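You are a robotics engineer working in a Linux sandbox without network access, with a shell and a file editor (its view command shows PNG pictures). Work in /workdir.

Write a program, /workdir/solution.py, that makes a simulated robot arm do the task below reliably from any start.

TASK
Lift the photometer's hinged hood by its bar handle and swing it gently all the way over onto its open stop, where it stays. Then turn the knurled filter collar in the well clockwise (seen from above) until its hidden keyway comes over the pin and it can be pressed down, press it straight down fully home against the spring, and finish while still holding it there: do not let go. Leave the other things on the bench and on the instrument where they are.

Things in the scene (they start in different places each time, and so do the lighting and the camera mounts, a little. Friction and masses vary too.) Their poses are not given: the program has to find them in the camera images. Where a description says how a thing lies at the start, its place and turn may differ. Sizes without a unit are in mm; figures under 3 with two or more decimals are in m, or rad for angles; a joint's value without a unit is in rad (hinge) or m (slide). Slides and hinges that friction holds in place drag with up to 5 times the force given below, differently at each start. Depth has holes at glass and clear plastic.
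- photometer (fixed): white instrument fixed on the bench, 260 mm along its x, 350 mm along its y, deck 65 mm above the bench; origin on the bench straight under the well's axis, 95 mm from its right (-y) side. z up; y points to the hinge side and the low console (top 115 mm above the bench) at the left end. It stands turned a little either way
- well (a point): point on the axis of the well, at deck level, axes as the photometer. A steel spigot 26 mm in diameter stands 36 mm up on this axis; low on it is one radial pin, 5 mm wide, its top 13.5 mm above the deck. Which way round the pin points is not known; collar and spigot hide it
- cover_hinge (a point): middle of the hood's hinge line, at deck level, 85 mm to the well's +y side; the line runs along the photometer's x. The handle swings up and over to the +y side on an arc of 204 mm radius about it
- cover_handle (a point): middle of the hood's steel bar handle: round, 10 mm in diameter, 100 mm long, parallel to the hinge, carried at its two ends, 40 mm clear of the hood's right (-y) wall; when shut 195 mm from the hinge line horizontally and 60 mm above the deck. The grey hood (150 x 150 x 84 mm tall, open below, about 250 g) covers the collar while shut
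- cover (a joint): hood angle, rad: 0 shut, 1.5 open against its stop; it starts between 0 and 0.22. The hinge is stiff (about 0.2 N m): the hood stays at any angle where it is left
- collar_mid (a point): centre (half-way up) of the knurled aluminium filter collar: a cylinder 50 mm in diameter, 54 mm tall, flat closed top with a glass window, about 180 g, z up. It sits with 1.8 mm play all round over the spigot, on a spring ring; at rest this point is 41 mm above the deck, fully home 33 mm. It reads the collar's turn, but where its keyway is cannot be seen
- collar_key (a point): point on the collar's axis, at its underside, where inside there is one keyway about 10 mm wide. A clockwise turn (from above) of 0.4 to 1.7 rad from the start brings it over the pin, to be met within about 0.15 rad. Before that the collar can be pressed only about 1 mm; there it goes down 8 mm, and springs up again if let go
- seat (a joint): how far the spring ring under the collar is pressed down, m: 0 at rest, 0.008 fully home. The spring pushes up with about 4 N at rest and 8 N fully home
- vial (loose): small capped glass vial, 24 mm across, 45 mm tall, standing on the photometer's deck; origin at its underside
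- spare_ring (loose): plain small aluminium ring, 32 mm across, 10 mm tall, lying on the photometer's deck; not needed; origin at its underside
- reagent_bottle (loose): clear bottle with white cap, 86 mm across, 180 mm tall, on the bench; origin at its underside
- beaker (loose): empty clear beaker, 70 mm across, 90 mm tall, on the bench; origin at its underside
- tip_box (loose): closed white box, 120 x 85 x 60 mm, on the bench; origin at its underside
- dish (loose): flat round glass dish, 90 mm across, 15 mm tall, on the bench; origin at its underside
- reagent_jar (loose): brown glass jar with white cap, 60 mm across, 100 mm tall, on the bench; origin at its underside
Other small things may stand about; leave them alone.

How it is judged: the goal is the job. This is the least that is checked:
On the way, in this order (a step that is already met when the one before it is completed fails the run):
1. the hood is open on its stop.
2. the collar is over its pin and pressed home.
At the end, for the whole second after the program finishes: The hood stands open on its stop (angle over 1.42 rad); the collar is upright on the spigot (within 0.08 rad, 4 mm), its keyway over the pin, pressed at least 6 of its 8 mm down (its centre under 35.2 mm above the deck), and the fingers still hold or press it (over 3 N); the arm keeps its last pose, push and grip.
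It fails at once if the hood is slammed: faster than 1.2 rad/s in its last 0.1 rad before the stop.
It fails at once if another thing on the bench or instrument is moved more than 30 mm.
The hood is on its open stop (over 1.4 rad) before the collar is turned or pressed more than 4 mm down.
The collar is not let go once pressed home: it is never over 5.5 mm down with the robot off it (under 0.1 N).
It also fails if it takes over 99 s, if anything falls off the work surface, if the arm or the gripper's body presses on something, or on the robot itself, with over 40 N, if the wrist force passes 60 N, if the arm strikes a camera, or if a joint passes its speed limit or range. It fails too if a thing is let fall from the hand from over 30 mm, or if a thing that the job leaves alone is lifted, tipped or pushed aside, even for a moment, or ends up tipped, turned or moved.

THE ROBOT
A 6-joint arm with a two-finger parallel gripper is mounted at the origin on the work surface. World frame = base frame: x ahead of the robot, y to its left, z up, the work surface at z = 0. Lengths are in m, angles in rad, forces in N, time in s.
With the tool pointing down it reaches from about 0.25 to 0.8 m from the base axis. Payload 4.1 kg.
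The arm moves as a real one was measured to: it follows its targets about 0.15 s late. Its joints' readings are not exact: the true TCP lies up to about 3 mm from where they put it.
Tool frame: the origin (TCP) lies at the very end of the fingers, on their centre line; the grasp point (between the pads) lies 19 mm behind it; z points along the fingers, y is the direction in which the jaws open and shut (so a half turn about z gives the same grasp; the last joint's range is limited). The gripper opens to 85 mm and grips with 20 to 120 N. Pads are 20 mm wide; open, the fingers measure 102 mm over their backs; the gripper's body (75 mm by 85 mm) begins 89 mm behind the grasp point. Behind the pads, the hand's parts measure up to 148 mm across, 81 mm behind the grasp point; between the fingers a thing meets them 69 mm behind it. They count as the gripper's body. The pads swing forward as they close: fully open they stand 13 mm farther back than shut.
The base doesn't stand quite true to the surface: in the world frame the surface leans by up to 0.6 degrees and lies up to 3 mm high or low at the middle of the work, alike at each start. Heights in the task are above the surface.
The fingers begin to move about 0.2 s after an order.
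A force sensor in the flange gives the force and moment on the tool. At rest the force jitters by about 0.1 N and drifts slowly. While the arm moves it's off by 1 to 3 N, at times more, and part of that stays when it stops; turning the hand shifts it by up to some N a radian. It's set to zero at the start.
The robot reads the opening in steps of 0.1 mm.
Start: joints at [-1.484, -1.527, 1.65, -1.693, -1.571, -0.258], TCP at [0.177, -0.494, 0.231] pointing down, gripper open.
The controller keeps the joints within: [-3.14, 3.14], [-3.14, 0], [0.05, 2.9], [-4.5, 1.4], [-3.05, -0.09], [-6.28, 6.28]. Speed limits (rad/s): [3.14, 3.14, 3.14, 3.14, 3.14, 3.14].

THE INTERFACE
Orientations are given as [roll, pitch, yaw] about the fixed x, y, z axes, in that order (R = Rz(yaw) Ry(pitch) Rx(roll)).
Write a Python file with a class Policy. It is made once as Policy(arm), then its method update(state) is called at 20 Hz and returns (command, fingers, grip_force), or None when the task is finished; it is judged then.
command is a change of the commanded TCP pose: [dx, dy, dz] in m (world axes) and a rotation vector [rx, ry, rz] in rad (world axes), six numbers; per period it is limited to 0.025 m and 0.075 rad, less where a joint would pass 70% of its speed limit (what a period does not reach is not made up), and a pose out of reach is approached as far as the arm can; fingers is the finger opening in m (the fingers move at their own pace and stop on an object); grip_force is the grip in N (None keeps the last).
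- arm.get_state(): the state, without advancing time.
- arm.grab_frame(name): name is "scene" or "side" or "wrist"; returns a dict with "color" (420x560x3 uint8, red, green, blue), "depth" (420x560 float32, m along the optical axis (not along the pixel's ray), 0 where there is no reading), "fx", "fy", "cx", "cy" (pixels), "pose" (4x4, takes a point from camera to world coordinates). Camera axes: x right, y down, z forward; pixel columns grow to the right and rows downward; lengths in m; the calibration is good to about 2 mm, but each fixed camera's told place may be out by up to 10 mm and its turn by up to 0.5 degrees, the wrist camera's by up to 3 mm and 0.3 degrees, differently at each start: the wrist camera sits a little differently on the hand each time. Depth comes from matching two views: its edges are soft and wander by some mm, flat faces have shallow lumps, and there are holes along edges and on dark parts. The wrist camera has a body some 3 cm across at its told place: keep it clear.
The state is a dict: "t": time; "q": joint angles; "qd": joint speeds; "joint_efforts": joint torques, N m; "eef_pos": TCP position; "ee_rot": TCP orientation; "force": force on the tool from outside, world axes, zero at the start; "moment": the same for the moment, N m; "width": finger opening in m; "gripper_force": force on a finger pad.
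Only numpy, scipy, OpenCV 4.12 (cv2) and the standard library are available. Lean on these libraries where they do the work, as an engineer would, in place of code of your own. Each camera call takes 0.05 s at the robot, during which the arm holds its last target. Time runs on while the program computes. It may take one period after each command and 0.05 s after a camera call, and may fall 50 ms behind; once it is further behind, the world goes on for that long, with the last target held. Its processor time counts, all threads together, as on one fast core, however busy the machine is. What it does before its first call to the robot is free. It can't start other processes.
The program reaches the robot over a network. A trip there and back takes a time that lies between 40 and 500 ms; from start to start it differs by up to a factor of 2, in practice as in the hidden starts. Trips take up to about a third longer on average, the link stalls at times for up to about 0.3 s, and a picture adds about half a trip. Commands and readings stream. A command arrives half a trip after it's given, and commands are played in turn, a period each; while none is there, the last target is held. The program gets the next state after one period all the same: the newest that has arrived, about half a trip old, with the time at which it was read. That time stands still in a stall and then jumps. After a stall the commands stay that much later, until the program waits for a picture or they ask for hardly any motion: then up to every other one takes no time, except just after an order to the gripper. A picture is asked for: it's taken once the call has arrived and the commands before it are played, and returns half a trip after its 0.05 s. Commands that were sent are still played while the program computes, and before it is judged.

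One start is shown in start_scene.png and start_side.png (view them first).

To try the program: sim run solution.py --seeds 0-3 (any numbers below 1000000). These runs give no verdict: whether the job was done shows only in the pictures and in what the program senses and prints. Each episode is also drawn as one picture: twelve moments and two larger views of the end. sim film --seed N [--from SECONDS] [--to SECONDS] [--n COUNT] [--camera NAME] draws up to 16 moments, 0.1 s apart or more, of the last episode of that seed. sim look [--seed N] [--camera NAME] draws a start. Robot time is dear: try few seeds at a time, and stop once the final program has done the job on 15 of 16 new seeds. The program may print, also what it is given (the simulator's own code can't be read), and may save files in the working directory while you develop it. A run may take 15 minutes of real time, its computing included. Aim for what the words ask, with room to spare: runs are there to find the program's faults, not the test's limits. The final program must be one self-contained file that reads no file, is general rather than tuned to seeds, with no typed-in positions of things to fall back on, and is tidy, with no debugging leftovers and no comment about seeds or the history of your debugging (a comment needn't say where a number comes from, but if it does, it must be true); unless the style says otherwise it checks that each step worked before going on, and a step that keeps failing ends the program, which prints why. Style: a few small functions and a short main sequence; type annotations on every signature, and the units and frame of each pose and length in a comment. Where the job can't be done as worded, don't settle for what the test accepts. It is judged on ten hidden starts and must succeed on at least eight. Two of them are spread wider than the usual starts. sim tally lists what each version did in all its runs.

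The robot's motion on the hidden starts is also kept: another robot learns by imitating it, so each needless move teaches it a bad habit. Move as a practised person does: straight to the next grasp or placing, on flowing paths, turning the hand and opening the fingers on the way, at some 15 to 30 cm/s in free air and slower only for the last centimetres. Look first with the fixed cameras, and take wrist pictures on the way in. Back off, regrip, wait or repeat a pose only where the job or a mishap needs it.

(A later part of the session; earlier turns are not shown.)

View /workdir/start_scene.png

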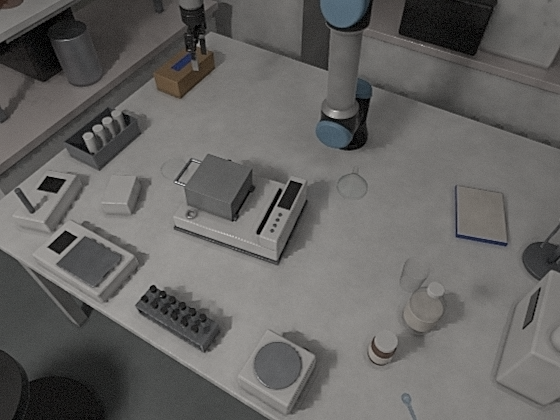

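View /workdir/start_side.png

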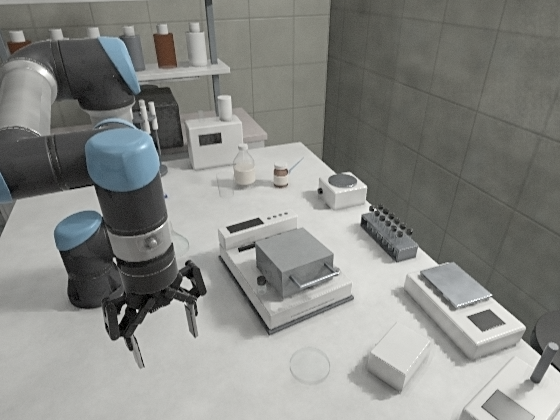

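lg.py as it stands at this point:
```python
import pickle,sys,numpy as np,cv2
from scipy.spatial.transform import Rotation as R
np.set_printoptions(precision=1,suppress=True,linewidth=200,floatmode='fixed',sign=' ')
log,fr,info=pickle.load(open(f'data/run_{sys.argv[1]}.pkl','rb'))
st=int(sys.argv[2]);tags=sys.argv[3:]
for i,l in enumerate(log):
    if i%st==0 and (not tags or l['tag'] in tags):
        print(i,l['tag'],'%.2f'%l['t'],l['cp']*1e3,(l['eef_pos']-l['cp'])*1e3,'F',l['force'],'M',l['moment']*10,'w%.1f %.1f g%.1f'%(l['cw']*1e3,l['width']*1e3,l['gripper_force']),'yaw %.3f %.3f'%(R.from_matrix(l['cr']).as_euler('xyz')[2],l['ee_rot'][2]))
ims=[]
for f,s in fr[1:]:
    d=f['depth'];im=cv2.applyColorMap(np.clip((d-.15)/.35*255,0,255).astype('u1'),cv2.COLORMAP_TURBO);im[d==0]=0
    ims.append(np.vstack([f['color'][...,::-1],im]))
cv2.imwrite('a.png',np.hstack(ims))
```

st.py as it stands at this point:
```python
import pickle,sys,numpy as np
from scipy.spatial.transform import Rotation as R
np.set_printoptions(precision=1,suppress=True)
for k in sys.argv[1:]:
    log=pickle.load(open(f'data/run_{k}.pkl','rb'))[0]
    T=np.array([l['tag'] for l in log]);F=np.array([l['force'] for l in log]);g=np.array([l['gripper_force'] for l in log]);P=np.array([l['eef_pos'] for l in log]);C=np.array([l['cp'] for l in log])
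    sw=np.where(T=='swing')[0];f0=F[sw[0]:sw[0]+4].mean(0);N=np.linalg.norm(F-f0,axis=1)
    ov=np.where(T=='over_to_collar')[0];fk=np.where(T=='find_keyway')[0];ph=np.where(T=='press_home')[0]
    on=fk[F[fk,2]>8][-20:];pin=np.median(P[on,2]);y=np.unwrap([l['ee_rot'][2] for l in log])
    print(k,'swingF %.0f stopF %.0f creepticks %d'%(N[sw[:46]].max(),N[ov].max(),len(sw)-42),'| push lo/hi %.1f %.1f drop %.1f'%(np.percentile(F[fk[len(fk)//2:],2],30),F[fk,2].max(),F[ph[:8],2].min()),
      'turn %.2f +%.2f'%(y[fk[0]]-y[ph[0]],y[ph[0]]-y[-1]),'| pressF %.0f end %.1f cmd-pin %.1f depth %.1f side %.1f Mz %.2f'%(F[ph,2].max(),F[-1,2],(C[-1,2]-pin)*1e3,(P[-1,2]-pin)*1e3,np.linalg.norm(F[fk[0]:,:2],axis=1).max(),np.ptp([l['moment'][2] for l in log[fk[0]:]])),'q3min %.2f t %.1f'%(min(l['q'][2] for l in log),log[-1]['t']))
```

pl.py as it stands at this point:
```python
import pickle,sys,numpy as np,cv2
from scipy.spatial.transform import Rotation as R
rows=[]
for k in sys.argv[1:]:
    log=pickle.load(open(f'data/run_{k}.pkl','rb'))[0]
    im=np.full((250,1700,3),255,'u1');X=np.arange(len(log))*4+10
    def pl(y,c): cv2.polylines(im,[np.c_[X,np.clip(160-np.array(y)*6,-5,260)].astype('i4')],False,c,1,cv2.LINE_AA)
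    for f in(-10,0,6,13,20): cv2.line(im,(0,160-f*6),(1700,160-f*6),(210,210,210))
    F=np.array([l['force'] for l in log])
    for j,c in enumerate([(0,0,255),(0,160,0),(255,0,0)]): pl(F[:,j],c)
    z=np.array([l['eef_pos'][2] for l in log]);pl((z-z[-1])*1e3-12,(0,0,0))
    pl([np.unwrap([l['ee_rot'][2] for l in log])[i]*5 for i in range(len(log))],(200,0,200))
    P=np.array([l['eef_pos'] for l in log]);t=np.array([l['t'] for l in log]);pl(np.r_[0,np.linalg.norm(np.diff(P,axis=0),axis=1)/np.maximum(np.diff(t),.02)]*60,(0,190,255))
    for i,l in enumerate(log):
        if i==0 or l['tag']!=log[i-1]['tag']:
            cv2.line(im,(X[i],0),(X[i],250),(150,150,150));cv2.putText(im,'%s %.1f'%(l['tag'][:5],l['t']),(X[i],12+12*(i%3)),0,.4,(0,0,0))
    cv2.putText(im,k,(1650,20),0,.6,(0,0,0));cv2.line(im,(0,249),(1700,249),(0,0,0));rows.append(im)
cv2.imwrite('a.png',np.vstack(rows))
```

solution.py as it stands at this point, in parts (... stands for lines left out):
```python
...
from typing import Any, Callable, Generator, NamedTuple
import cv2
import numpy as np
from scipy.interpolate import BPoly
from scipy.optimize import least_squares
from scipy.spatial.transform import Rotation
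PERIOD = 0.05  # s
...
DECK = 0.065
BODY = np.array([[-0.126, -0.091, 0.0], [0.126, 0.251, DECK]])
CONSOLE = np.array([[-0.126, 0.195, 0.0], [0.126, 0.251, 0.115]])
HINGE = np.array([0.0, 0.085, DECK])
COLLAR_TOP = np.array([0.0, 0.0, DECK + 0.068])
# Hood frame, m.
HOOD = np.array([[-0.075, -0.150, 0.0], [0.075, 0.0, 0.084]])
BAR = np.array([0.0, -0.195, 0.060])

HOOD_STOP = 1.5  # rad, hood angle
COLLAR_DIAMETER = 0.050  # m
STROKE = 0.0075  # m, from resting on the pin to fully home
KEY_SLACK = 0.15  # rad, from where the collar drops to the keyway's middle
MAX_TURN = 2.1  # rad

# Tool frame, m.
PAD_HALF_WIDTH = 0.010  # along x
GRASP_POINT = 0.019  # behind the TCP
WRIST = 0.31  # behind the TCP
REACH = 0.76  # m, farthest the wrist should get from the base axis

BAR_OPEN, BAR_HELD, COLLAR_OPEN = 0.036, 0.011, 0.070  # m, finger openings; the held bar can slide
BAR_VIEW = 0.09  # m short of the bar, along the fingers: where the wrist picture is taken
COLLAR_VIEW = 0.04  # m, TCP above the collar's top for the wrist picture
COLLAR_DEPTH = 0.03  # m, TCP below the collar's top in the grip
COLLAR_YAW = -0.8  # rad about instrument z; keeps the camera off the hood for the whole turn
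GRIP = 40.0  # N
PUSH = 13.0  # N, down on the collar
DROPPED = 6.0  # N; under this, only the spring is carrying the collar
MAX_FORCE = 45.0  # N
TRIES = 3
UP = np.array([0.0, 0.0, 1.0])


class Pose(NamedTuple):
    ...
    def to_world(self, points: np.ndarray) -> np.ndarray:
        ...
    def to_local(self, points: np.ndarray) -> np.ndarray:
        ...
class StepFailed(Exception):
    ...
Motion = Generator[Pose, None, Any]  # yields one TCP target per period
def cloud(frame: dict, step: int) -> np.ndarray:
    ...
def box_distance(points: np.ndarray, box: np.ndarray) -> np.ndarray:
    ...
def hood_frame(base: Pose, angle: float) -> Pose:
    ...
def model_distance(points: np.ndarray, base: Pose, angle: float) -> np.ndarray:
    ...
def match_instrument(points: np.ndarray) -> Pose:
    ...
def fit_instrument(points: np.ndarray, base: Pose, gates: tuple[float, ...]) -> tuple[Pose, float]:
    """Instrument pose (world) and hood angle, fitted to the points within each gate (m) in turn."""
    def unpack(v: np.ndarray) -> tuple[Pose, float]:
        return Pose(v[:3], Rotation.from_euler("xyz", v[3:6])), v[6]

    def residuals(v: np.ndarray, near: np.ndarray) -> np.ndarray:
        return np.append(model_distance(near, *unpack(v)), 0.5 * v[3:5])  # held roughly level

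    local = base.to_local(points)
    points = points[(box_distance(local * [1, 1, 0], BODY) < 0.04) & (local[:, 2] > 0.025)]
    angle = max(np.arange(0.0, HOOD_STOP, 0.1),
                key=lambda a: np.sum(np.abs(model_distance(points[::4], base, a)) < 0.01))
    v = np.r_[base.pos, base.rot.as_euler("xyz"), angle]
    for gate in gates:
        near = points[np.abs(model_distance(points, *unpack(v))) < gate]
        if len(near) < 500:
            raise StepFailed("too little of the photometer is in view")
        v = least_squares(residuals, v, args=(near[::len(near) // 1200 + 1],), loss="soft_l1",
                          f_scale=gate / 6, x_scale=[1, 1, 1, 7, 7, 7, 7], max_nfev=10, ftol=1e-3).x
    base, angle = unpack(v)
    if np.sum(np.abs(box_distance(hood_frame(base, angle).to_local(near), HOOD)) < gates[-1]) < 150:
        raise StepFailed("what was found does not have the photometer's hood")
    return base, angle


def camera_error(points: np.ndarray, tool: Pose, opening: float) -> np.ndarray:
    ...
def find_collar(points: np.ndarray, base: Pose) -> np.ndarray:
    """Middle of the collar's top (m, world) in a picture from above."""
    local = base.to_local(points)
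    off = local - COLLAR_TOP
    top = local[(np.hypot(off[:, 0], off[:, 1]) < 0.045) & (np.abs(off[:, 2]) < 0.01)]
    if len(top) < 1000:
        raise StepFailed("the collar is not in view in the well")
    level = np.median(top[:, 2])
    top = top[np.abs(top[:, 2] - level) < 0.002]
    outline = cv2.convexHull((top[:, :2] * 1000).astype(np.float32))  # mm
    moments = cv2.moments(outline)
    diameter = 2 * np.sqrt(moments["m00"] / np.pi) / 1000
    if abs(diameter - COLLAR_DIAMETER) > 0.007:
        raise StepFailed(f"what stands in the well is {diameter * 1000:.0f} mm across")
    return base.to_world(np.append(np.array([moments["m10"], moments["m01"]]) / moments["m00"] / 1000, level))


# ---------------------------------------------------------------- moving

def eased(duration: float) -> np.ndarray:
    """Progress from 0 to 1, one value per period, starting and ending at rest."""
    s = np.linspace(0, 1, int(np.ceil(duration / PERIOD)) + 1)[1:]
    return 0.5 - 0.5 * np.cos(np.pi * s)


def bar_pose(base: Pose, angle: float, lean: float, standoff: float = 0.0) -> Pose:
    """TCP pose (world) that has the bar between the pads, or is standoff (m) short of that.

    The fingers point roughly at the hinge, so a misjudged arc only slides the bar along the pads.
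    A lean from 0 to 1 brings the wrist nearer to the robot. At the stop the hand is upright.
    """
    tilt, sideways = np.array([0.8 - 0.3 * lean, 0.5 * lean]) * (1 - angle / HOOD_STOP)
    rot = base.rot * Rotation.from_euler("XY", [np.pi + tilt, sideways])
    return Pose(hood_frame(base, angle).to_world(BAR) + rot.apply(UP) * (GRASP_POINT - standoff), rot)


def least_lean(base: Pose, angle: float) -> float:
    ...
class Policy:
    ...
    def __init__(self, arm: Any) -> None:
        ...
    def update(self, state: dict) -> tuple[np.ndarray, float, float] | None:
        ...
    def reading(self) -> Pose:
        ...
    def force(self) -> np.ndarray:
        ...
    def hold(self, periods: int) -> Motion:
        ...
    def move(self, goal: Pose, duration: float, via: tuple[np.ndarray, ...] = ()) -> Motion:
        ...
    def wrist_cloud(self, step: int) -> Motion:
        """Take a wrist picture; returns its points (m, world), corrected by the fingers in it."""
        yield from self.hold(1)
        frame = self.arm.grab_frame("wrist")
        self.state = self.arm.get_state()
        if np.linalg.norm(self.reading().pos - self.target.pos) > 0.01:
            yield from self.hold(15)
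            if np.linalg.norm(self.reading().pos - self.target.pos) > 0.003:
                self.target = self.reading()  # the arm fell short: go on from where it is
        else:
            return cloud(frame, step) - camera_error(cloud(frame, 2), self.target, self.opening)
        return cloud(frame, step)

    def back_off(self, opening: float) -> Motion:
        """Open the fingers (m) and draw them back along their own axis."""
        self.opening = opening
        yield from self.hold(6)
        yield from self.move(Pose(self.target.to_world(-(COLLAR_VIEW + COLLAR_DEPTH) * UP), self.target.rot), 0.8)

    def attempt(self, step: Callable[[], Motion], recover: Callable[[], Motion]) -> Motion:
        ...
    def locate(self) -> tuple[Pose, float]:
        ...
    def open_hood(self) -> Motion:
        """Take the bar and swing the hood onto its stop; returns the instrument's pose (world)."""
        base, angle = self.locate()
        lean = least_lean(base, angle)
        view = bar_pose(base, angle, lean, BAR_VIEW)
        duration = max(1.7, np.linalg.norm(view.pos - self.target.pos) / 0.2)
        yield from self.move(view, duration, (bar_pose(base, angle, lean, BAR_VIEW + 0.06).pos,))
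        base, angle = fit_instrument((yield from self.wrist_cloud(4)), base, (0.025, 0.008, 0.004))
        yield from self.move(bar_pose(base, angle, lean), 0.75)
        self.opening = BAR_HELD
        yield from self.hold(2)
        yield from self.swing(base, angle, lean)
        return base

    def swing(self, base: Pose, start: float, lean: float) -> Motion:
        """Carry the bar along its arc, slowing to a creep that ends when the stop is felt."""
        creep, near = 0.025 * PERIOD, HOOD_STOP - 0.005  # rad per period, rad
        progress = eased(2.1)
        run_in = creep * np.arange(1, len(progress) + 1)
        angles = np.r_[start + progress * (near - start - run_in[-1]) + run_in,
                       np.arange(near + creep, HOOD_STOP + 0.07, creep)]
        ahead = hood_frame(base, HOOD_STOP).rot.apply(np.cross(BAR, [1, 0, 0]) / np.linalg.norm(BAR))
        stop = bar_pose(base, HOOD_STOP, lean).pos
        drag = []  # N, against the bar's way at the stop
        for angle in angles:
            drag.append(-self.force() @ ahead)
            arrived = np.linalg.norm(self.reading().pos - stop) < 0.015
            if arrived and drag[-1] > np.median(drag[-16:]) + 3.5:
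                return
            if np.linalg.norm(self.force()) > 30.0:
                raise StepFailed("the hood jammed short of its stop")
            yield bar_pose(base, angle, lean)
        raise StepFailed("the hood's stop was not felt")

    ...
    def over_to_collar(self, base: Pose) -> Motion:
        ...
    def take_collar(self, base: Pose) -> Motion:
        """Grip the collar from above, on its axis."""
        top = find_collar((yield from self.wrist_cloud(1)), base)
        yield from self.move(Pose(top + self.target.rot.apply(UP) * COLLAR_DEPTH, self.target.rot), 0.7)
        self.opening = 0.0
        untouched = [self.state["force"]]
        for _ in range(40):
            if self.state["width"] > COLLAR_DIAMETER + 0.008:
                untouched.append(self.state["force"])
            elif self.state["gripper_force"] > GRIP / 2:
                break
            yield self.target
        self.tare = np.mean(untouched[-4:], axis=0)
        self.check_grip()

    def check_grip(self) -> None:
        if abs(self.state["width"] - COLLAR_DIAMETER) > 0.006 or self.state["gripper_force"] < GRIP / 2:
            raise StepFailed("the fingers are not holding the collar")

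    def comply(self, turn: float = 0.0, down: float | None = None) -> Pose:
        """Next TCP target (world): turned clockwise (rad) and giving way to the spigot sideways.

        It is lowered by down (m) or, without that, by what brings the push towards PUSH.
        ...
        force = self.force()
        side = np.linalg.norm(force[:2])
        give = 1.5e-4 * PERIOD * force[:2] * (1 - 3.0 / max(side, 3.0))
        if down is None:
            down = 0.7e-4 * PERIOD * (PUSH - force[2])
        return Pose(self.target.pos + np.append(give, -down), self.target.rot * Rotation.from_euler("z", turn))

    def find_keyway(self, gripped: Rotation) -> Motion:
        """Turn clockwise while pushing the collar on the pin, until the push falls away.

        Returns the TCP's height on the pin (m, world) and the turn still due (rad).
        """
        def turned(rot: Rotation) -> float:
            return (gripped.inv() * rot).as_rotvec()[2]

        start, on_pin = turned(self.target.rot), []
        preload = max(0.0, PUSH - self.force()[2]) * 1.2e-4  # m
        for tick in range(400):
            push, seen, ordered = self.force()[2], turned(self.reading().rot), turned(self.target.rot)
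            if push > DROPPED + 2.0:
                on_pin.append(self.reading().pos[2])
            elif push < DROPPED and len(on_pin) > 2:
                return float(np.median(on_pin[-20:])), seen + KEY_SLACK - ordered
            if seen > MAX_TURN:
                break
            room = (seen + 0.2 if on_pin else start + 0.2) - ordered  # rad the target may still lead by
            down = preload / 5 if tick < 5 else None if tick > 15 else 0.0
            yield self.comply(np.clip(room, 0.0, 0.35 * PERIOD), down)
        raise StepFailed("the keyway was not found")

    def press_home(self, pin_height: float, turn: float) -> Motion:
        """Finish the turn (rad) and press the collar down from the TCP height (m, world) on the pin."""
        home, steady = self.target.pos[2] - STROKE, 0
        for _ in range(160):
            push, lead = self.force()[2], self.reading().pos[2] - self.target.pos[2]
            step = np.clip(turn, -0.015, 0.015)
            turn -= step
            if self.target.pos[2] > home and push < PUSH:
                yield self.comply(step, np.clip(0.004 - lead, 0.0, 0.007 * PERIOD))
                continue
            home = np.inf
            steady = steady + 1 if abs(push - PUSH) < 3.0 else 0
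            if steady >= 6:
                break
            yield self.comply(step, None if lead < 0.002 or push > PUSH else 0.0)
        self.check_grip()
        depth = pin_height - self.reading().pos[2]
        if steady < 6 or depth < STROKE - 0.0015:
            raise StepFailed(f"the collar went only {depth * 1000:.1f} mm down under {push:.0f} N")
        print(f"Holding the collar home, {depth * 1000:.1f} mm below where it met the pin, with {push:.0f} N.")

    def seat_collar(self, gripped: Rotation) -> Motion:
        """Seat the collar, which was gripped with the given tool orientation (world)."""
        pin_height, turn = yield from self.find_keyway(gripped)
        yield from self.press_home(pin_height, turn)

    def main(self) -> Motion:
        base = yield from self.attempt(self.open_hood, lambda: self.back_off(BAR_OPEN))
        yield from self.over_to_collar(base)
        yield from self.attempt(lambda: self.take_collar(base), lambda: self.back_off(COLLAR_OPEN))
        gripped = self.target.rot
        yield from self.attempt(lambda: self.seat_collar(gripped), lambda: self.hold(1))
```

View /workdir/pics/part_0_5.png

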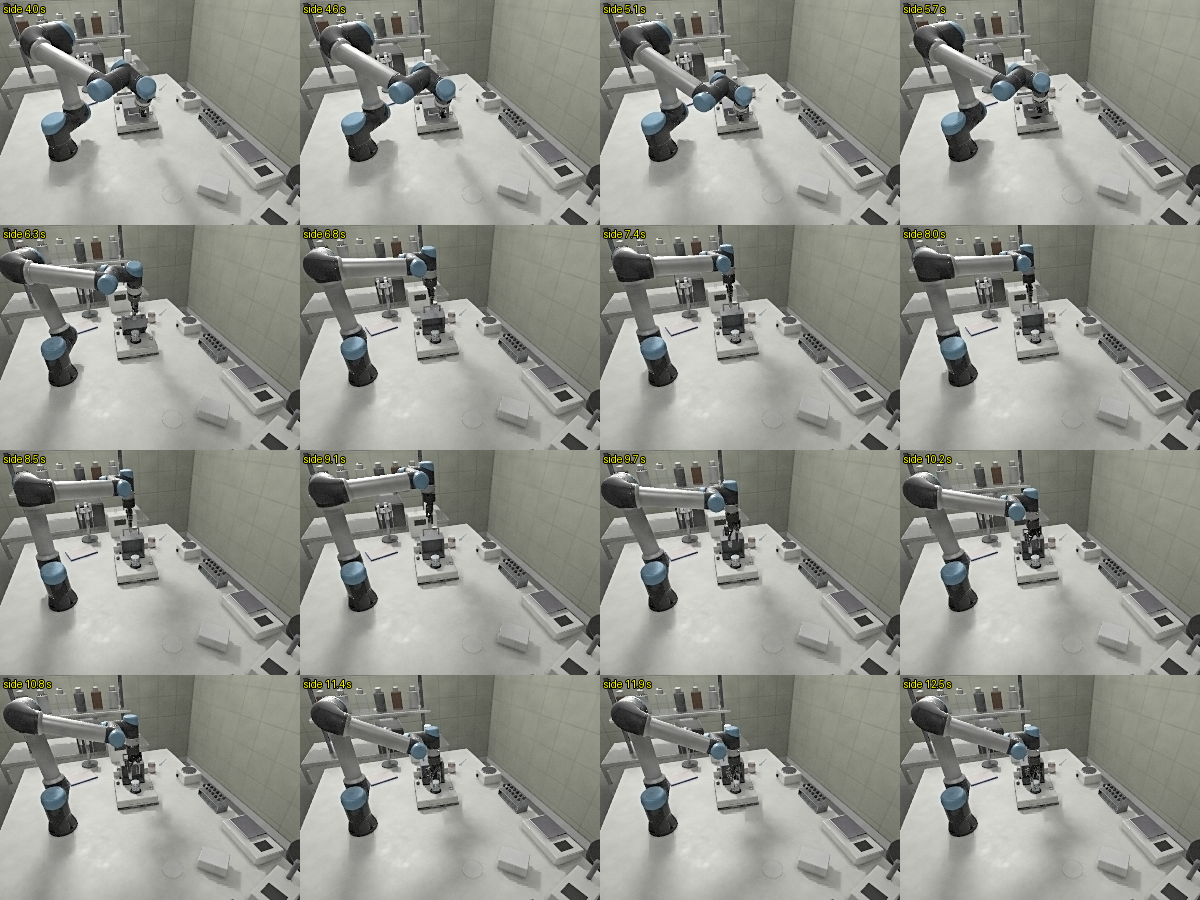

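```bash
cd /workdir; python3 - <<'E'
s=open('solution.py').read()
def rep(a,b):
    global s
    assert s.count(a)==1,a
    s=s.replace(a,b)
a=s.index("        self.state = self.arm.get_state()");b=s.index("    def back_off")
s=s[:a]+"        return cloud(frame, step) - camera_error(cloud(frame, 2), self.target, self.opening)\n\n"+s[b:]
rep("""    The fingers point roughly at the hinge, so a misjudged arc only slides the bar along the pads.
""","""    The fingers point roughly at the hinge, so a misjudged arc only slides the bar along the pads,
    and they draw back a little as the hood rises, so that the bar does not wedge on them.
""")
rep("""    return Pose(hood_frame(base, angle).to_world(BAR) + rot.apply(UP) * (GRASP_POINT - standoff), rot)""",
"""    depth = GRASP_POINT + np.interp(angle, [0.0, 1.0], [0.005, -0.005])  # m, TCP past the bar
    return Pose(hood_frame(base, angle).to_world(BAR) + rot.apply(UP) * (depth - standoff), rot)""")
rep("""        yield from self.move(bar_pose(base, angle, lean), 0.75)
        self.opening = BAR_HELD
        yield from self.hold(2)
""","""        way_in = list(self.move(bar_pose(base, angle, lean), 0.75))
        yield from way_in[:-3]
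        self.opening = BAR_HELD  # the fingers start late
        yield from way_in[-3:]
        yield from self.hold(1)
""")
rep("creep, near = 0.025 * PERIOD, HOOD_STOP - 0.005","creep, near = 0.017 * PERIOD, HOOD_STOP - 0.002")
rep("np.median(drag[-16:]) + 3.5","np.median(drag[-20:]) + 3.0")
a=s.index("        home, steady =");b=s.index("        self.check_grip()\n        depth")
s=s[:a]+'''        descending, steady = True, 0
        for _ in range(160):
            push, lead = self.force()[2], self.reading().pos[2] - self.target.pos[2]
            descending = descending and self.target.pos[2] > pin_height - STROKE and push < PUSH
            steady = steady + 1 if abs(push - PUSH) < 2.5 else 0
            if steady >= 6:
                break
            step = np.clip(turn, -0.015, 0.015)
            turn -= step
            yield self.comply(step, np.clip(0.0035 - lead, 0.0, 0.006 * PERIOD) if descending else None)
'''+s[b:]
open('solution.py','w').write(s)
E
(cat solution.py tail.py; echo "def least_lean(*a): return 1.0") > dev.py; sim run dev.py --seeds 6,8,9 | grep -v -e camerr -e drawn; python3 pl.py 6 7 8; python3 st.py 6 7 8
```

View /workdir/a.png

```text
seed 6: ran (18.8 s, 0.06 s of it while the program computed)
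  peaks (forces smoothed over 0.04 s; joint_speed as a share of its limit): {'wrist_N': 15.29, 'joint_speed': 0.24}
  printed:
    fit [ 0.4881 -0.0172  0.0076] [-0.0042  0.0054 -0.0444] 0.051
    fit [ 0.4782 -0.0152  0.003 ] [-0.0031  0.0066 -0.055 ] 0.069
    collar [ 2.272  -0.69    2.4719]
    Holding the collar home, 7.1 mm below where it met the pin, with 12 N.
    log 7 t 17.0333 F [ 1.2065 -2.0616 12.3602] w 0.047422000000000006
seed 8: ran (18.17 s, 0.07 s of it while the program computed)
  peaks (forces smoothed over 0.04 s; joint_speed as a share of its limit): {'wrist_N': 14.76, 'joint_speed': 0.19}
  printed:
    fit [ 0.5209 -0.0153 -0.0074] [-0.0035 -0.0137  0.1498] 0.21
    fit [ 0.5117 -0.006   0.0012] [-0.004   0.008   0.1486] 0.21
    collar [4.52   2.3089 2.2449]
    Holding the collar home, 7.3 mm below where it met the pin, with 11 N.
    log 8 t 16.6 F [-4.157   0.6754 10.9175] w 0.047553000000000005
seed 9: ran (15.35 s, 0.07 s of it while the program computed)
  peaks (forces smoothed over 0.04 s; joint_speed as a share of its limit): {'wrist_N': 11.26, 'joint_speed': 0.22}
  printed:
    fit [ 0.5876 -0.1403  0.0014] [0.0029 0.006  0.1347] 0.085
    fit [ 0.5932 -0.1474  0.0018] [-0.0042  0.003   0.1438] 0.082
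    collar [ 0.0904 -1.6156  1.9387]
    Holding the collar home, 7.1 mm below where it met the pin, with 11 N.
    log 6 t 13.7917 F [-1.857  -0.8192 10.8023] w 0.047422000000000006
3 run
6 swingF 5 stopF 10 creepticks 15 | push lo/hi 7.9 9.9 drop 2.7 turn 0.21 +0.15 | pressF 11 end 10.7 cmd-pin -8.1 depth -7.1 side 2.1 Mz 0.05 q3min 1.32 t 13.7
7 swingF 6 stopF 16 creepticks 23 | push lo/hi 11.4 12.9 drop 2.4 turn 1.13 +0.15 | pressF 12 end 12.2 cmd-pin -8.0 depth -7.1 side 5.2 Mz 0.14 q3min 1.56 t 17.0
8 swingF 6 stopF 14 creepticks 17 | push lo/hi 10.1 11.8 drop 2.5 turn 0.80 +0.15 | pressF 11 end 10.7 cmd-pin -8.4 depth -7.3 side 10.2 Mz 0.14 q3min 1.53 t 16.6
```

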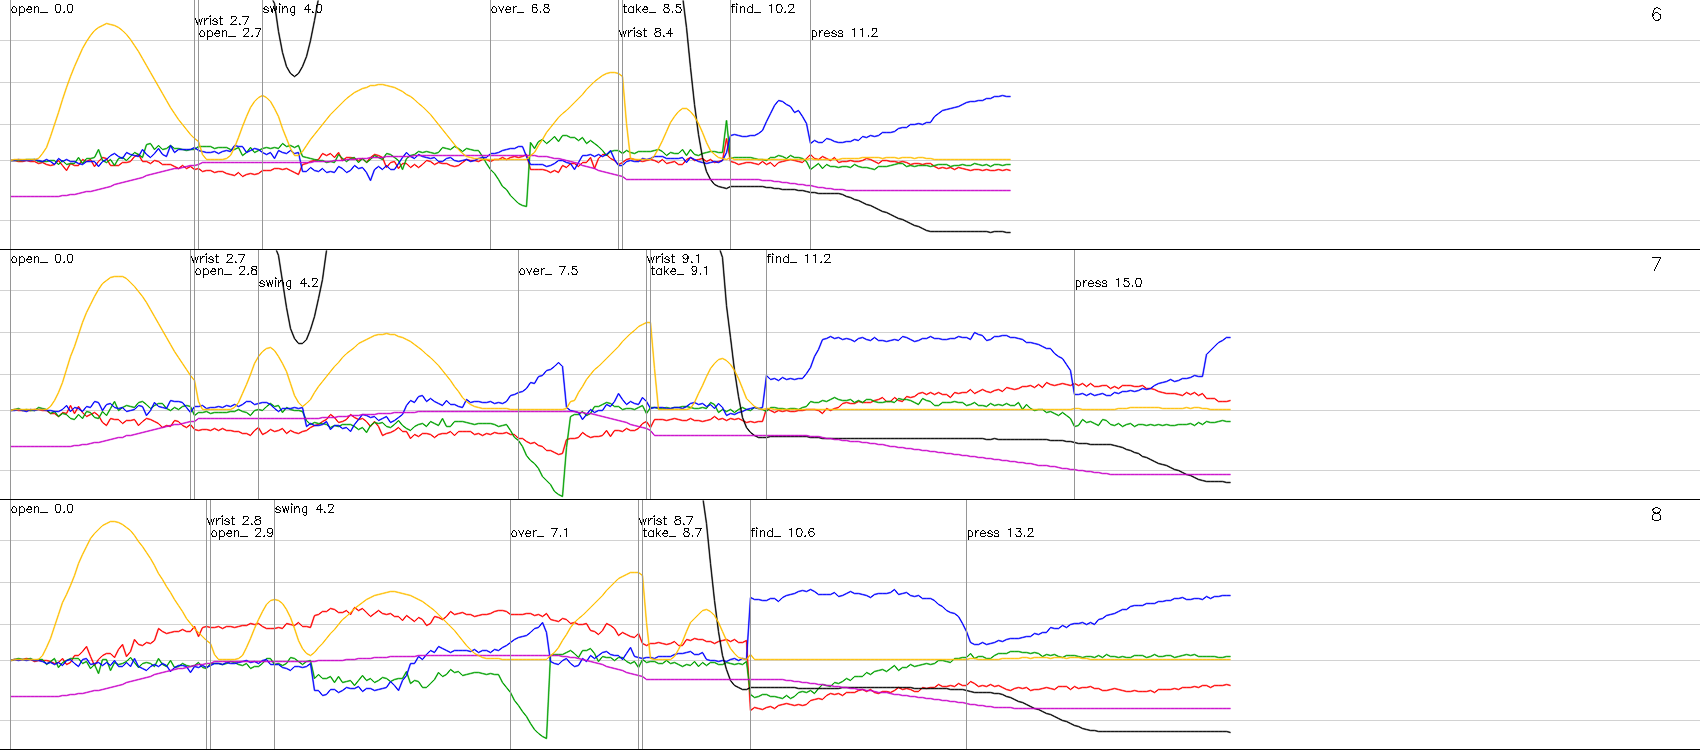

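```bash
cd /workdir; cat > cc.py <<'E'
import pickle,sys,numpy as np,cv2
from solution import *
np.set_printoptions(precision=1,suppress=True)
ims=[]
for k in sys.argv[1:]:
    log,fr,_=pickle.load(open(f'data/run_{k}.pkl','rb'));f,s=fr[-1]
    T=Pose(s['cp'],Rotation.from_matrix(s['cr']));e=camera_error(cloud(f,2),T,s['w'])
    b=Pose(T.pos-UP*(COLLAR_VIEW+COLLAR_TOP[2]),T.rot*Rotation.from_euler('x',np.pi));c=find_collar(cloud(f,1),b)
    im=cv2.resize(f['color'][130:300,205:415,::-1],None,fx=2.6,fy=2.6,interpolation=cv2.INTER_CUBIC)
    def dr(P,col):
        p=(P-f['pose'][:3,3])@f['pose'][:3,:3];u=(p[:,0]/p[:,2]*f['fx']+f['cx']-205+.5)*2.6;v=(p[:,1]/p[:,2]*f['fy']+f['cy']-130+.5)*2.6
        for x,y in zip(u,v): cv2.circle(im,(int(x),int(y)),1,col,-1)
    a=np.linspace(0,6.28,30);ci=b.rot.apply(np.c_[np.cos(a),np.sin(a),0*a])
    dr(c+ci*.025,(0,0,255));dr(c+ci*.036-b.rot.apply(UP)*.066,(0,255,0))
    for y in(-1,1): dr(T.to_world(np.c_[np.linspace(-.01,.01,6),np.full(6,y*.035),np.full(6,-.007)])+e,(255,0,0))
    cv2.putText(im,k,(5,20),0,.7,(0,0,255));ims.append(im)
    i=[j for j,l in enumerate(log) if l['tag']=='find_keyway'][0]
    print(k,T.rot.inv().apply(e)*1e3,'F tool',T.rot.inv().apply(log[i+3]['force']))
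while len(ims)%3: ims.append(ims[0]*0)
cv2.imwrite('b.png',np.vstack([np.hstack(ims[i:i+3]) for i in range(0,len(ims),3)]))
E
python3 cc.py 3 4 5 6 7 8;python3 lg.py 8 1 take_collar find_keyway | sed -n 20,36p
```

View /workdir/b.png

```text
3 [ 0.5 -0.1  0. ] F tool [-0.4  0.4 -3.7]
4 [1.9 0.6 0. ] F tool [-0.7  0.8 -5.3]
5 [-0.7  0.7  0. ] F tool [-0.7  0.5 -5.6]
6 [-0.3  1.   0. ] F tool [-0.7  0.1 -4. ]
7 [-0.6  0.6  0. ] F tool [-0.3 -0.1 -4.9]
8 [-1.4 -0.9 -0. ] F tool [-3.1  9.7 -9.9]
177 take_collar 10.15 [516.6  -2.5 106.4] [-0.6 -0.4  9.8] F [ 3.2 -0.7 -0.3] M [ 0.1 -0.2 -0.4] w0.0 70.0 g0.0 yaw -0.651 -0.651
178 take_collar 10.20 [516.6  -2.5 106.4] [-0.4 -0.2  5.8] F [ 3.3 -0.8 -0.2] M [ 0.2 -0.2 -0.5] w0.0 70.0 g0.0 yaw -0.651 -0.651
179 take_collar 10.24 [516.6  -2.5 106.4] [-0.3 -0.1  3.5] F [ 3.4 -0.4 -0.3] M [ 0.1 -0.3 -0.5] w0.0 70.0 g0.0 yaw -0.651 -0.651
180 take_collar 10.30 [516.6  -2.5 106.4] [-0.2 -0.0  1.6] F [ 3.2 -0.6  0.2] M [ 0.2 -0.2 -0.5] w0.0 70.0 g0.0 yaw -0.651 -0.651
181 take_collar 10.35 [516.6  -2.5 106.4] [-0.2 -0.0  0.8] F [ 3.3 -0.7  0.2] M [ 0.1 -0.2 -0.5] w0.0 70.0 g0.0 yaw -0.651 -0.651
182 take_collar 10.40 [516.6  -2.5 106.4] [-0.1 -0.0  0.4] F [ 3.0 -0.6 -0.0] M [ 0.1 -0.3 -0.4] w0.0 66.4 g0.0 yaw -0.651 -0.651
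183 take_collar 10.45 [516.6  -2.5 106.4] [-0.1  0.0  0.2] F [ 2.9 -0.7  0.2] M [ 0.1 -0.2 -0.5] w0.0 59.1 g0.0 yaw -0.651 -0.651
184 take_collar 10.49 [516.6  -2.5 106.4] [-0.0 -0.1  0.1] F [ 3.3 -0.2  0.1] M [ 0.9 -1.0 -0.4] w0.0 52.8 g0.0 yaw -0.651 -0.651
185 find_keyway 10.55 [516.5  -2.5 106.3] [-0.2 -0.8  0.5] F [-8.4 -5.8 10.4] M [-18.3  24.8  -0.6] w0.0 47.6 g40.9 yaw -0.669 -0.652
186 find_keyway 10.60 [516.5  -2.6 106.2] [-0.1 -0.8  0.6] F [-7.9 -6.2 10.1] M [-18.7  23.3  -0.7] w0.0 47.6 g40.9 yaw -0.686 -0.652
187 find_keyway 10.65 [516.4  -2.6 106.2] [-0.1 -0.8  0.6] F [-8.0 -6.1 10.1] M [-18.6  23.2  -0.7] w0.0 47.6 g40.9 yaw -0.704 -0.652
188 find_keyway 10.69 [516.4  -2.6 106.1] [-0.0 -0.7  0.7] F [-8.2 -5.8  9.9] M [-18.5  23.3  -0.6] w0.0 47.6 g40.9 yaw -0.721 -0.652
189 find_keyway 10.75 [516.4  -2.6 106.0] [ 0.0 -0.7  0.8] F [-7.9 -5.8 10.0] M [-18.5  23.3  -0.7] w0.0 47.6 g40.9 yaw -0.739 -0.652
190 find_keyway 10.80 [516.3  -2.7 106.0] [ 0.1 -0.7  0.8] F [-7.7 -6.0 10.3] M [-18.4  23.3  -0.7] w0.0 47.6 g40.9 yaw -0.756 -0.652
191 find_keyway 10.85 [516.3  -2.7 106.0] [ 0.1 -0.6  0.8] F [-8.0 -6.1 10.2] M [-18.4  23.3  -0.7] w0.0 47.6 g40.9 yaw -0.774 -0.652
192 find_keyway 10.90 [516.2  -2.7 106.0] [ 0.2 -0.6  0.8] F [-7.6 -6.2  9.7] M [-19.0  22.2  -0.2] w0.0 47.6 g40.9 yaw -0.791 -0.654
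193 find_keyway 10.95 [516.2  -2.8 106.0] [ 0.2 -0.6  0.8] F [-7.4 -6.4 10.4] M [-19.6  21.2   0.2] w0.0 47.6 g40.9 yaw -0.809 -0.661
```

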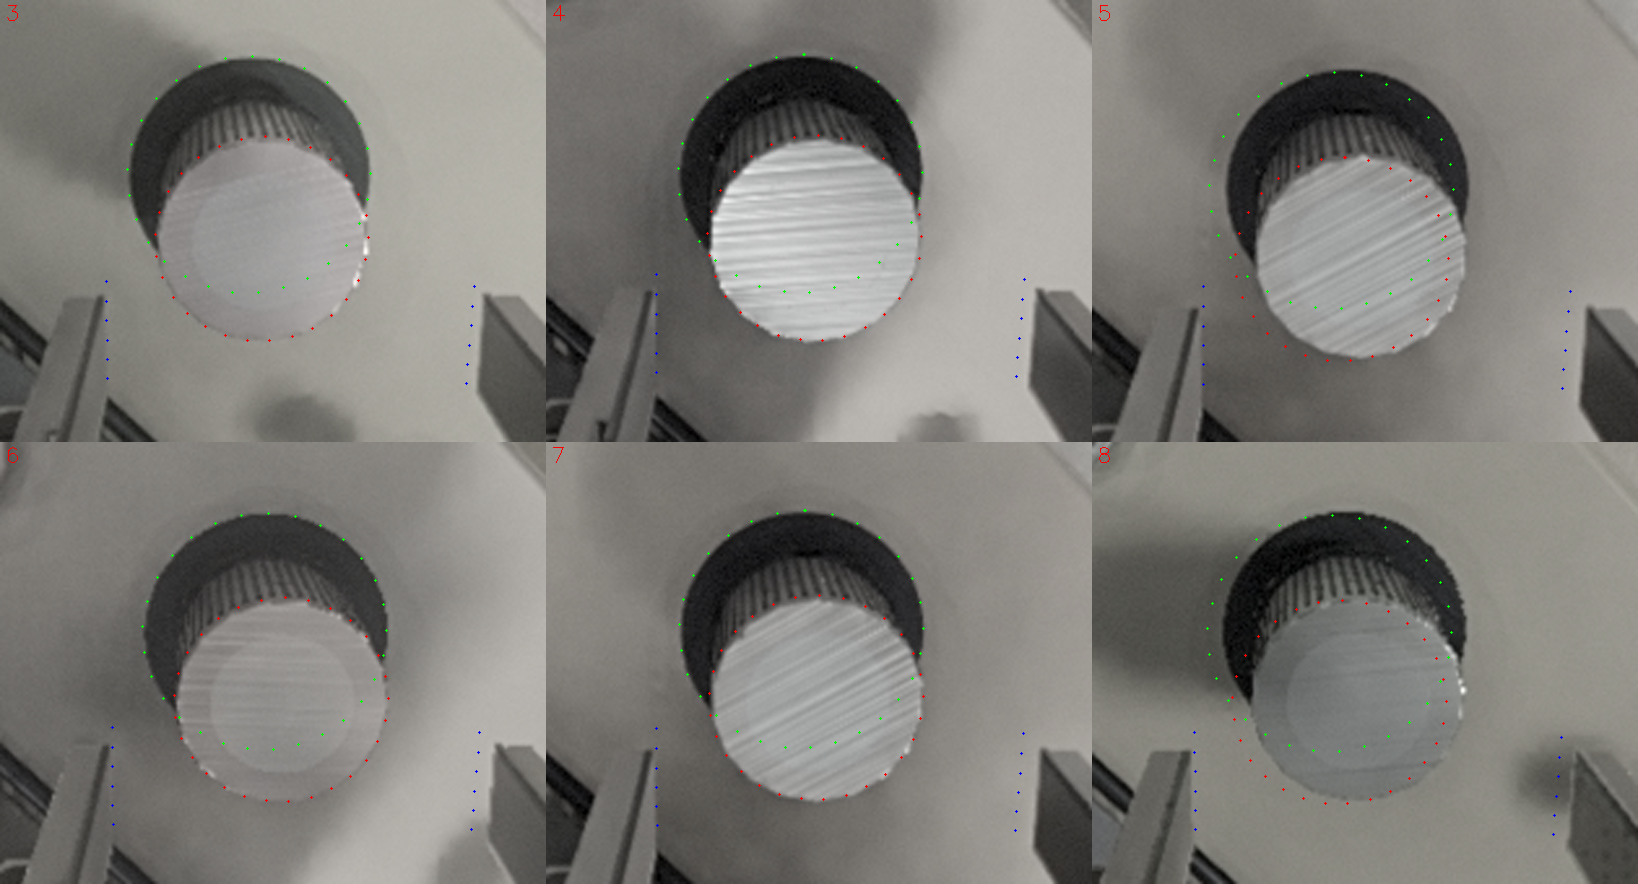

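```bash
cd /workdir; python3 - <<'E'
s=open('solution.py').read()
def rep(a,b):
    global s
    assert s.count(a)==1,a
    s=s.replace(a,b)
a=s.index("    local = base.to_local(points)\n    off =");b=s.index("# ---------------------------------------------------------------- moving")
s=s[:a]+'''    cell, half = 0.001, 50  # m; cells each way from the well's axis
    off = base.to_local(points) - COLLAR_TOP
    top = off[(np.hypot(off[:, 0], off[:, 1]) < 0.045) & (np.abs(off[:, 2]) < 0.01)]
    if len(top) < 800:
        raise StepFailed("the collar is not in view in the well")
    level = np.median(top[:, 2])
    col, row = np.rint(top[np.abs(top[:, 2] - level) < 0.002, :2] / cell).astype(int).T + half
    face = np.zeros((2 * half + 1,) * 2, np.uint8)
    face[row, col] = 1
    face = cv2.morphologyEx(face, cv2.MORPH_OPEN, np.ones((2, 2), np.uint8), anchor=(0, 0))
    outlines = cv2.findContours(face, cv2.RETR_EXTERNAL, cv2.CHAIN_APPROX_SIMPLE)[0]
    if not outlines:
        raise StepFailed("nothing with a flat top stands in the well")
    moments = cv2.moments(cv2.convexHull(max(outlines, key=cv2.contourArea)))
    diameter = 2 * np.sqrt(moments["m00"] / np.pi) * cell
    if abs(diameter - COLLAR_DIAMETER) > 0.007:
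        raise StepFailed(f"what stands in the well is {diameter * 1000:.0f} mm across")
    centre = (np.array([moments["m10"], moments["m01"]]) / moments["m00"] - half) * cell
    return base.to_world(COLLAR_TOP + np.append(centre, level))


'''+s[b:]
rep("face = cv2.morphologyEx(face, cv2.MORPH_OPEN, np.ones((2, 2), np.uint8), anchor=(0, 0))","face = cv2.medianBlur(face, 3)  # drops stray points from the fingers' edges")
a=s.index("    def find_keyway");b=s.index("    def press_home")
s=s[:a]+'''    def find_keyway(self, gripped: Pose) -> Motion:
        """Turn clockwise while pushing the collar on the pin, until it gives way.

        gripped is the TCP pose (world) in which it was taken. Returns the turn still due (rad).
        """
        def turned(pose: Pose) -> float:
            return (gripped.rot.inv() * pose.rot).as_rotvec()[2]

        start, loaded = turned(self.target), False
        preload = max(0.0, PUSH - self.force()[2]) * 1.6e-4  # m
        for tick in range(400):
            push, seen, ordered = self.force()[2], turned(self.reading()), turned(self.target)
            loaded = loaded or push > DROPPED + 2.0
            if (loaded and push < DROPPED) or gripped.pos[2] - self.reading().pos[2] > 0.0025:
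                return seen + KEY_SLACK - ordered
            if seen > MAX_TURN:
                break
            room = (seen if loaded else start) + 0.2 - ordered  # rad; readings are late, so lead by little
            down = preload / 4 if tick < 4 else 0.0 if tick < 15 else None
            yield self.comply(np.clip(room, 0.0, 0.35 * PERIOD), down)
        raise StepFailed("the keyway was not found")

'''+s[b:]
rep('''def press_home(self, pin_height: float, turn: float) -> Motion:
        """Finish the turn (rad) and press the collar down from the TCP height (m, world) on the pin."""''','''def press_home(self, gripped: Pose, turn: float) -> Motion:
        """Finish the turn (rad) and press the collar its stroke below the gripped TCP pose (world)."""''')
rep("self.target.pos[2] > pin_height - STROKE and","self.target.pos[2] > gripped.pos[2] - STROKE and")
rep("depth = pin_height - self.reading().pos[2]","depth = gripped.pos[2] - self.reading().pos[2]")
rep("mm below where it met the pin, with","mm down, with")
rep("STROKE = 0.0075  # m, from resting on the pin to fully home","STROKE = 0.008  # m, from rest to fully home")
rep("depth < STROKE - 0.0015","depth < STROKE - 0.002")
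rep("PUSH = 13.0","PUSH = 14.0")
rep("DROPPED = 6.0","DROPPED = 6.5")
rep('''gripped: Rotation) -> Motion:
        """Seat the collar, which was gripped with the given tool orientation (world)."""
        pin_height, turn = yield from self.find_keyway(gripped)
        yield from self.press_home(pin_height, turn)''','''gripped: Pose) -> Motion:
        """Seat the collar, which was taken in the given TCP pose (world)."""
        turn = yield from self.find_keyway(gripped)
        yield from self.press_home(gripped, turn)''')
rep("gripped = self.target.rot","gripped = self.target")
rep('''    def check_grip(self) -> None:
''','''    def check_grip(self) -> None:
        """Fail unless the fingers are squeezing something as wide as the collar."""
''')
open('solution.py','w').write(s)
E
python3 cc.py 3 4 5 6 7 8
python3 - <<'E'
import pickle
for k in range(1,9):
    log=pickle.load(open(f'/workdir/data/run_{k}.pkl','rb'))[0]
    g=[l for l in log if l['tag']=='take_collar'][-1]['cp'][2]
    fk=[l for l in log if l['tag'][:5]=='find_']
    print(k,[round((x-g)*1e3,1) for x in (log[-1]['cp'][2],log[-1]['eef_pos'][2],min(l['eef_pos'][2] for l in fk))],log[-1]['force'][2].round(1))
E
```

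View /workdir/b.png

```text
3 [ 0.5 -0.1  0. ] F tool [-0.4  0.4 -3.7]
4 [1.9 0.6 0. ] F tool [-0.7  0.8 -5.3]
5 [-0.7  0.7  0. ] F tool [-0.7  0.5 -5.6]
6 [-0.3  1.   0. ] F tool [-0.7  0.1 -4. ]
7 [-0.6  0.6  0. ] F tool [-0.3 -0.1 -4.9]
8 [-1.4 -0.9 -0. ] F tool [-3.1  9.7 -9.9]
1 [np.float64(-8.9), np.float64(-7.5), np.float64(-0.9)] 16.0
2 [np.float64(-8.6), np.float64(-7.4), np.float64(-0.5)] 15.2
3 [np.float64(-9.0), np.float64(-7.5), np.float64(-0.6)] 15.3
4 [np.float64(-8.2), np.float64(-7.3), np.float64(-0.4)] 13.4
5 [np.float64(-8.0), np.float64(-7.2), np.float64(-0.3)] 13.4
6 [np.float64(-8.2), np.float64(-7.2), np.float64(-0.4)] 10.7
7 [np.float64(-8.1), np.float64(-7.2), np.float64(-0.5)] 12.2
8 [np.float64(-8.0), np.float64(-6.9), np.float64(0.1)] 10.7
```

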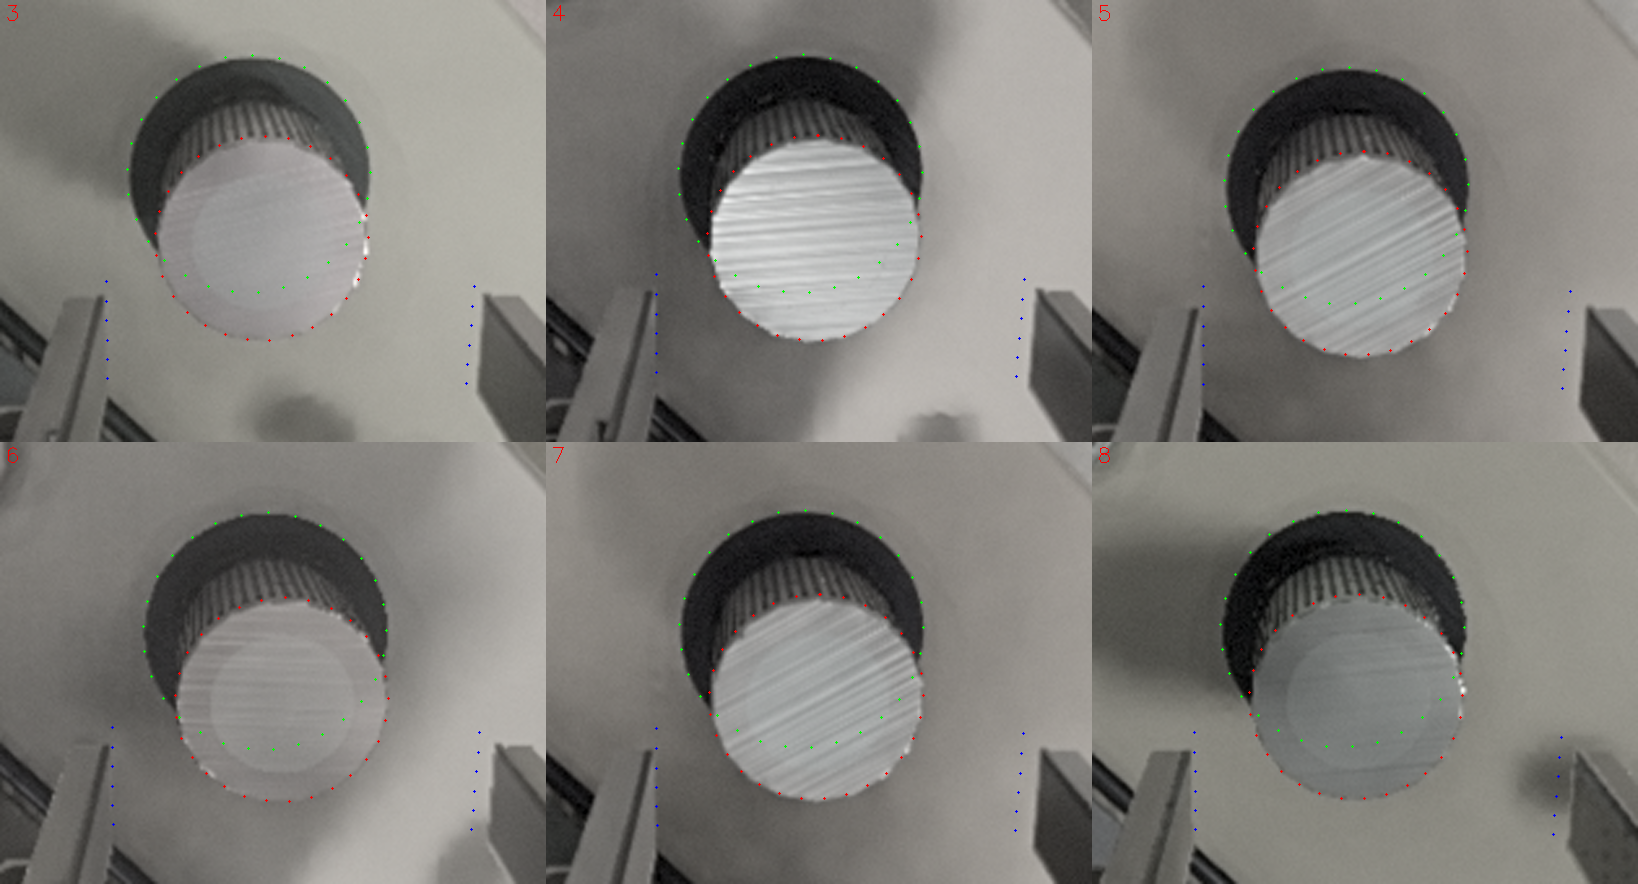

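```bash
cd /workdir; python3 - <<'E'
s=open('solution.py').read()
def rep(a,b):
    global s
    assert s.count(a)==1,a
    s=s.replace(a,b)
rep("preload = max(0.0, PUSH - self.force()[2]) * 1.6e-4  # m","preload = max(0.0, self.target.pos[2] - (gripped.pos[2] - PRELOAD))  # m")
rep("loaded = loaded or push > DROPPED + 2.0","loaded = loaded or (push > DROPPED + 2.0 and seen > start + 0.02)")
rep("COLLAR_YAW = -0.8 ","PRELOAD = 0.0014  # m down from the grip; the arm's give turns it into about PUSH\nCOLLAR_YAW = -0.8 ")
open('solution.py','w').write(s)
E
(cat solution.py tail.py; cat <<'E'
_n={'f':0,'c':0,'k':0}
_f2,_c2,_k2=fit_instrument,find_collar,_P.find_keyway
def fit_instrument(*a):
    b,an=_f2(*a);_n['f']+=1
    return (Pose(b.pos+[0,-.01,.035],b.rot),an+.1) if _n['f']==2 else (b,an)
def find_collar(p,b):
    _n['c']+=1;r=_c2(p,b)
    return r+[0,0,.04] if _n['c']==1 else r
def _fk(s,g):
    _n['k']+=1
    if _n['k']==1:
        for i in range(4): yield s.comply(0,.00035)
        yield from s.hold(12)
        return 0.1
    return (yield from _k2(s,g))
_P.find_keyway=_fk
E
) > dev.py; sim run dev.py --seeds 10 | grep -v camerr; sed -i 's/np.arange(len(log))\*4/np.arange(len(log))*min(4,1680\/len(log))/; s/;X=\(.*\)+10/;X=(\1+10).astype(int)/' pl.py; python3 pl.py 9
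```

View /workdir/a.png

```text
seed 10: ran (31.38 s, 0.12 s of it while the program computed)
  peaks (forces smoothed over 0.04 s; joint_speed as a share of its limit): {'wrist_N': 14.87, 'joint_speed': 0.3}
  printed:
    fit [ 0.5465 -0.0652  0.0025] [ 0.0003  0.0056 -0.1734] 0.176
    lean 0.0
    fit [ 0.5433 -0.0739  0.0022] [-0.0019  0.0036 -0.1617] 0.181
    Trying again: the hood's stop was not felt.
    fit [ 0.5459 -0.0637  0.002 ] [ 0.0022  0.0076 -0.1774] 0.18
    lean 0.0
    fit [ 0.5424 -0.0743  0.0017] [-0.0014  0.0031 -0.1649] 0.181
    collar [ 4.786  -1.3585  0.944 ]
    Trying again: the fingers are not holding the collar.
    collar [ 4.6042 -0.6931  0.997 ]
    Trying again: the collar went only 0.3 mm down under 15 N.
    Holding the collar home, 7.4 mm down, with 13 N.
    log 9 t 29.8417 F [-2.1148  1.5555 12.8749] w 0.047422000000000006
seed 10 drawn, picture: /workdir/pics/film_16_10.png
1 run
```

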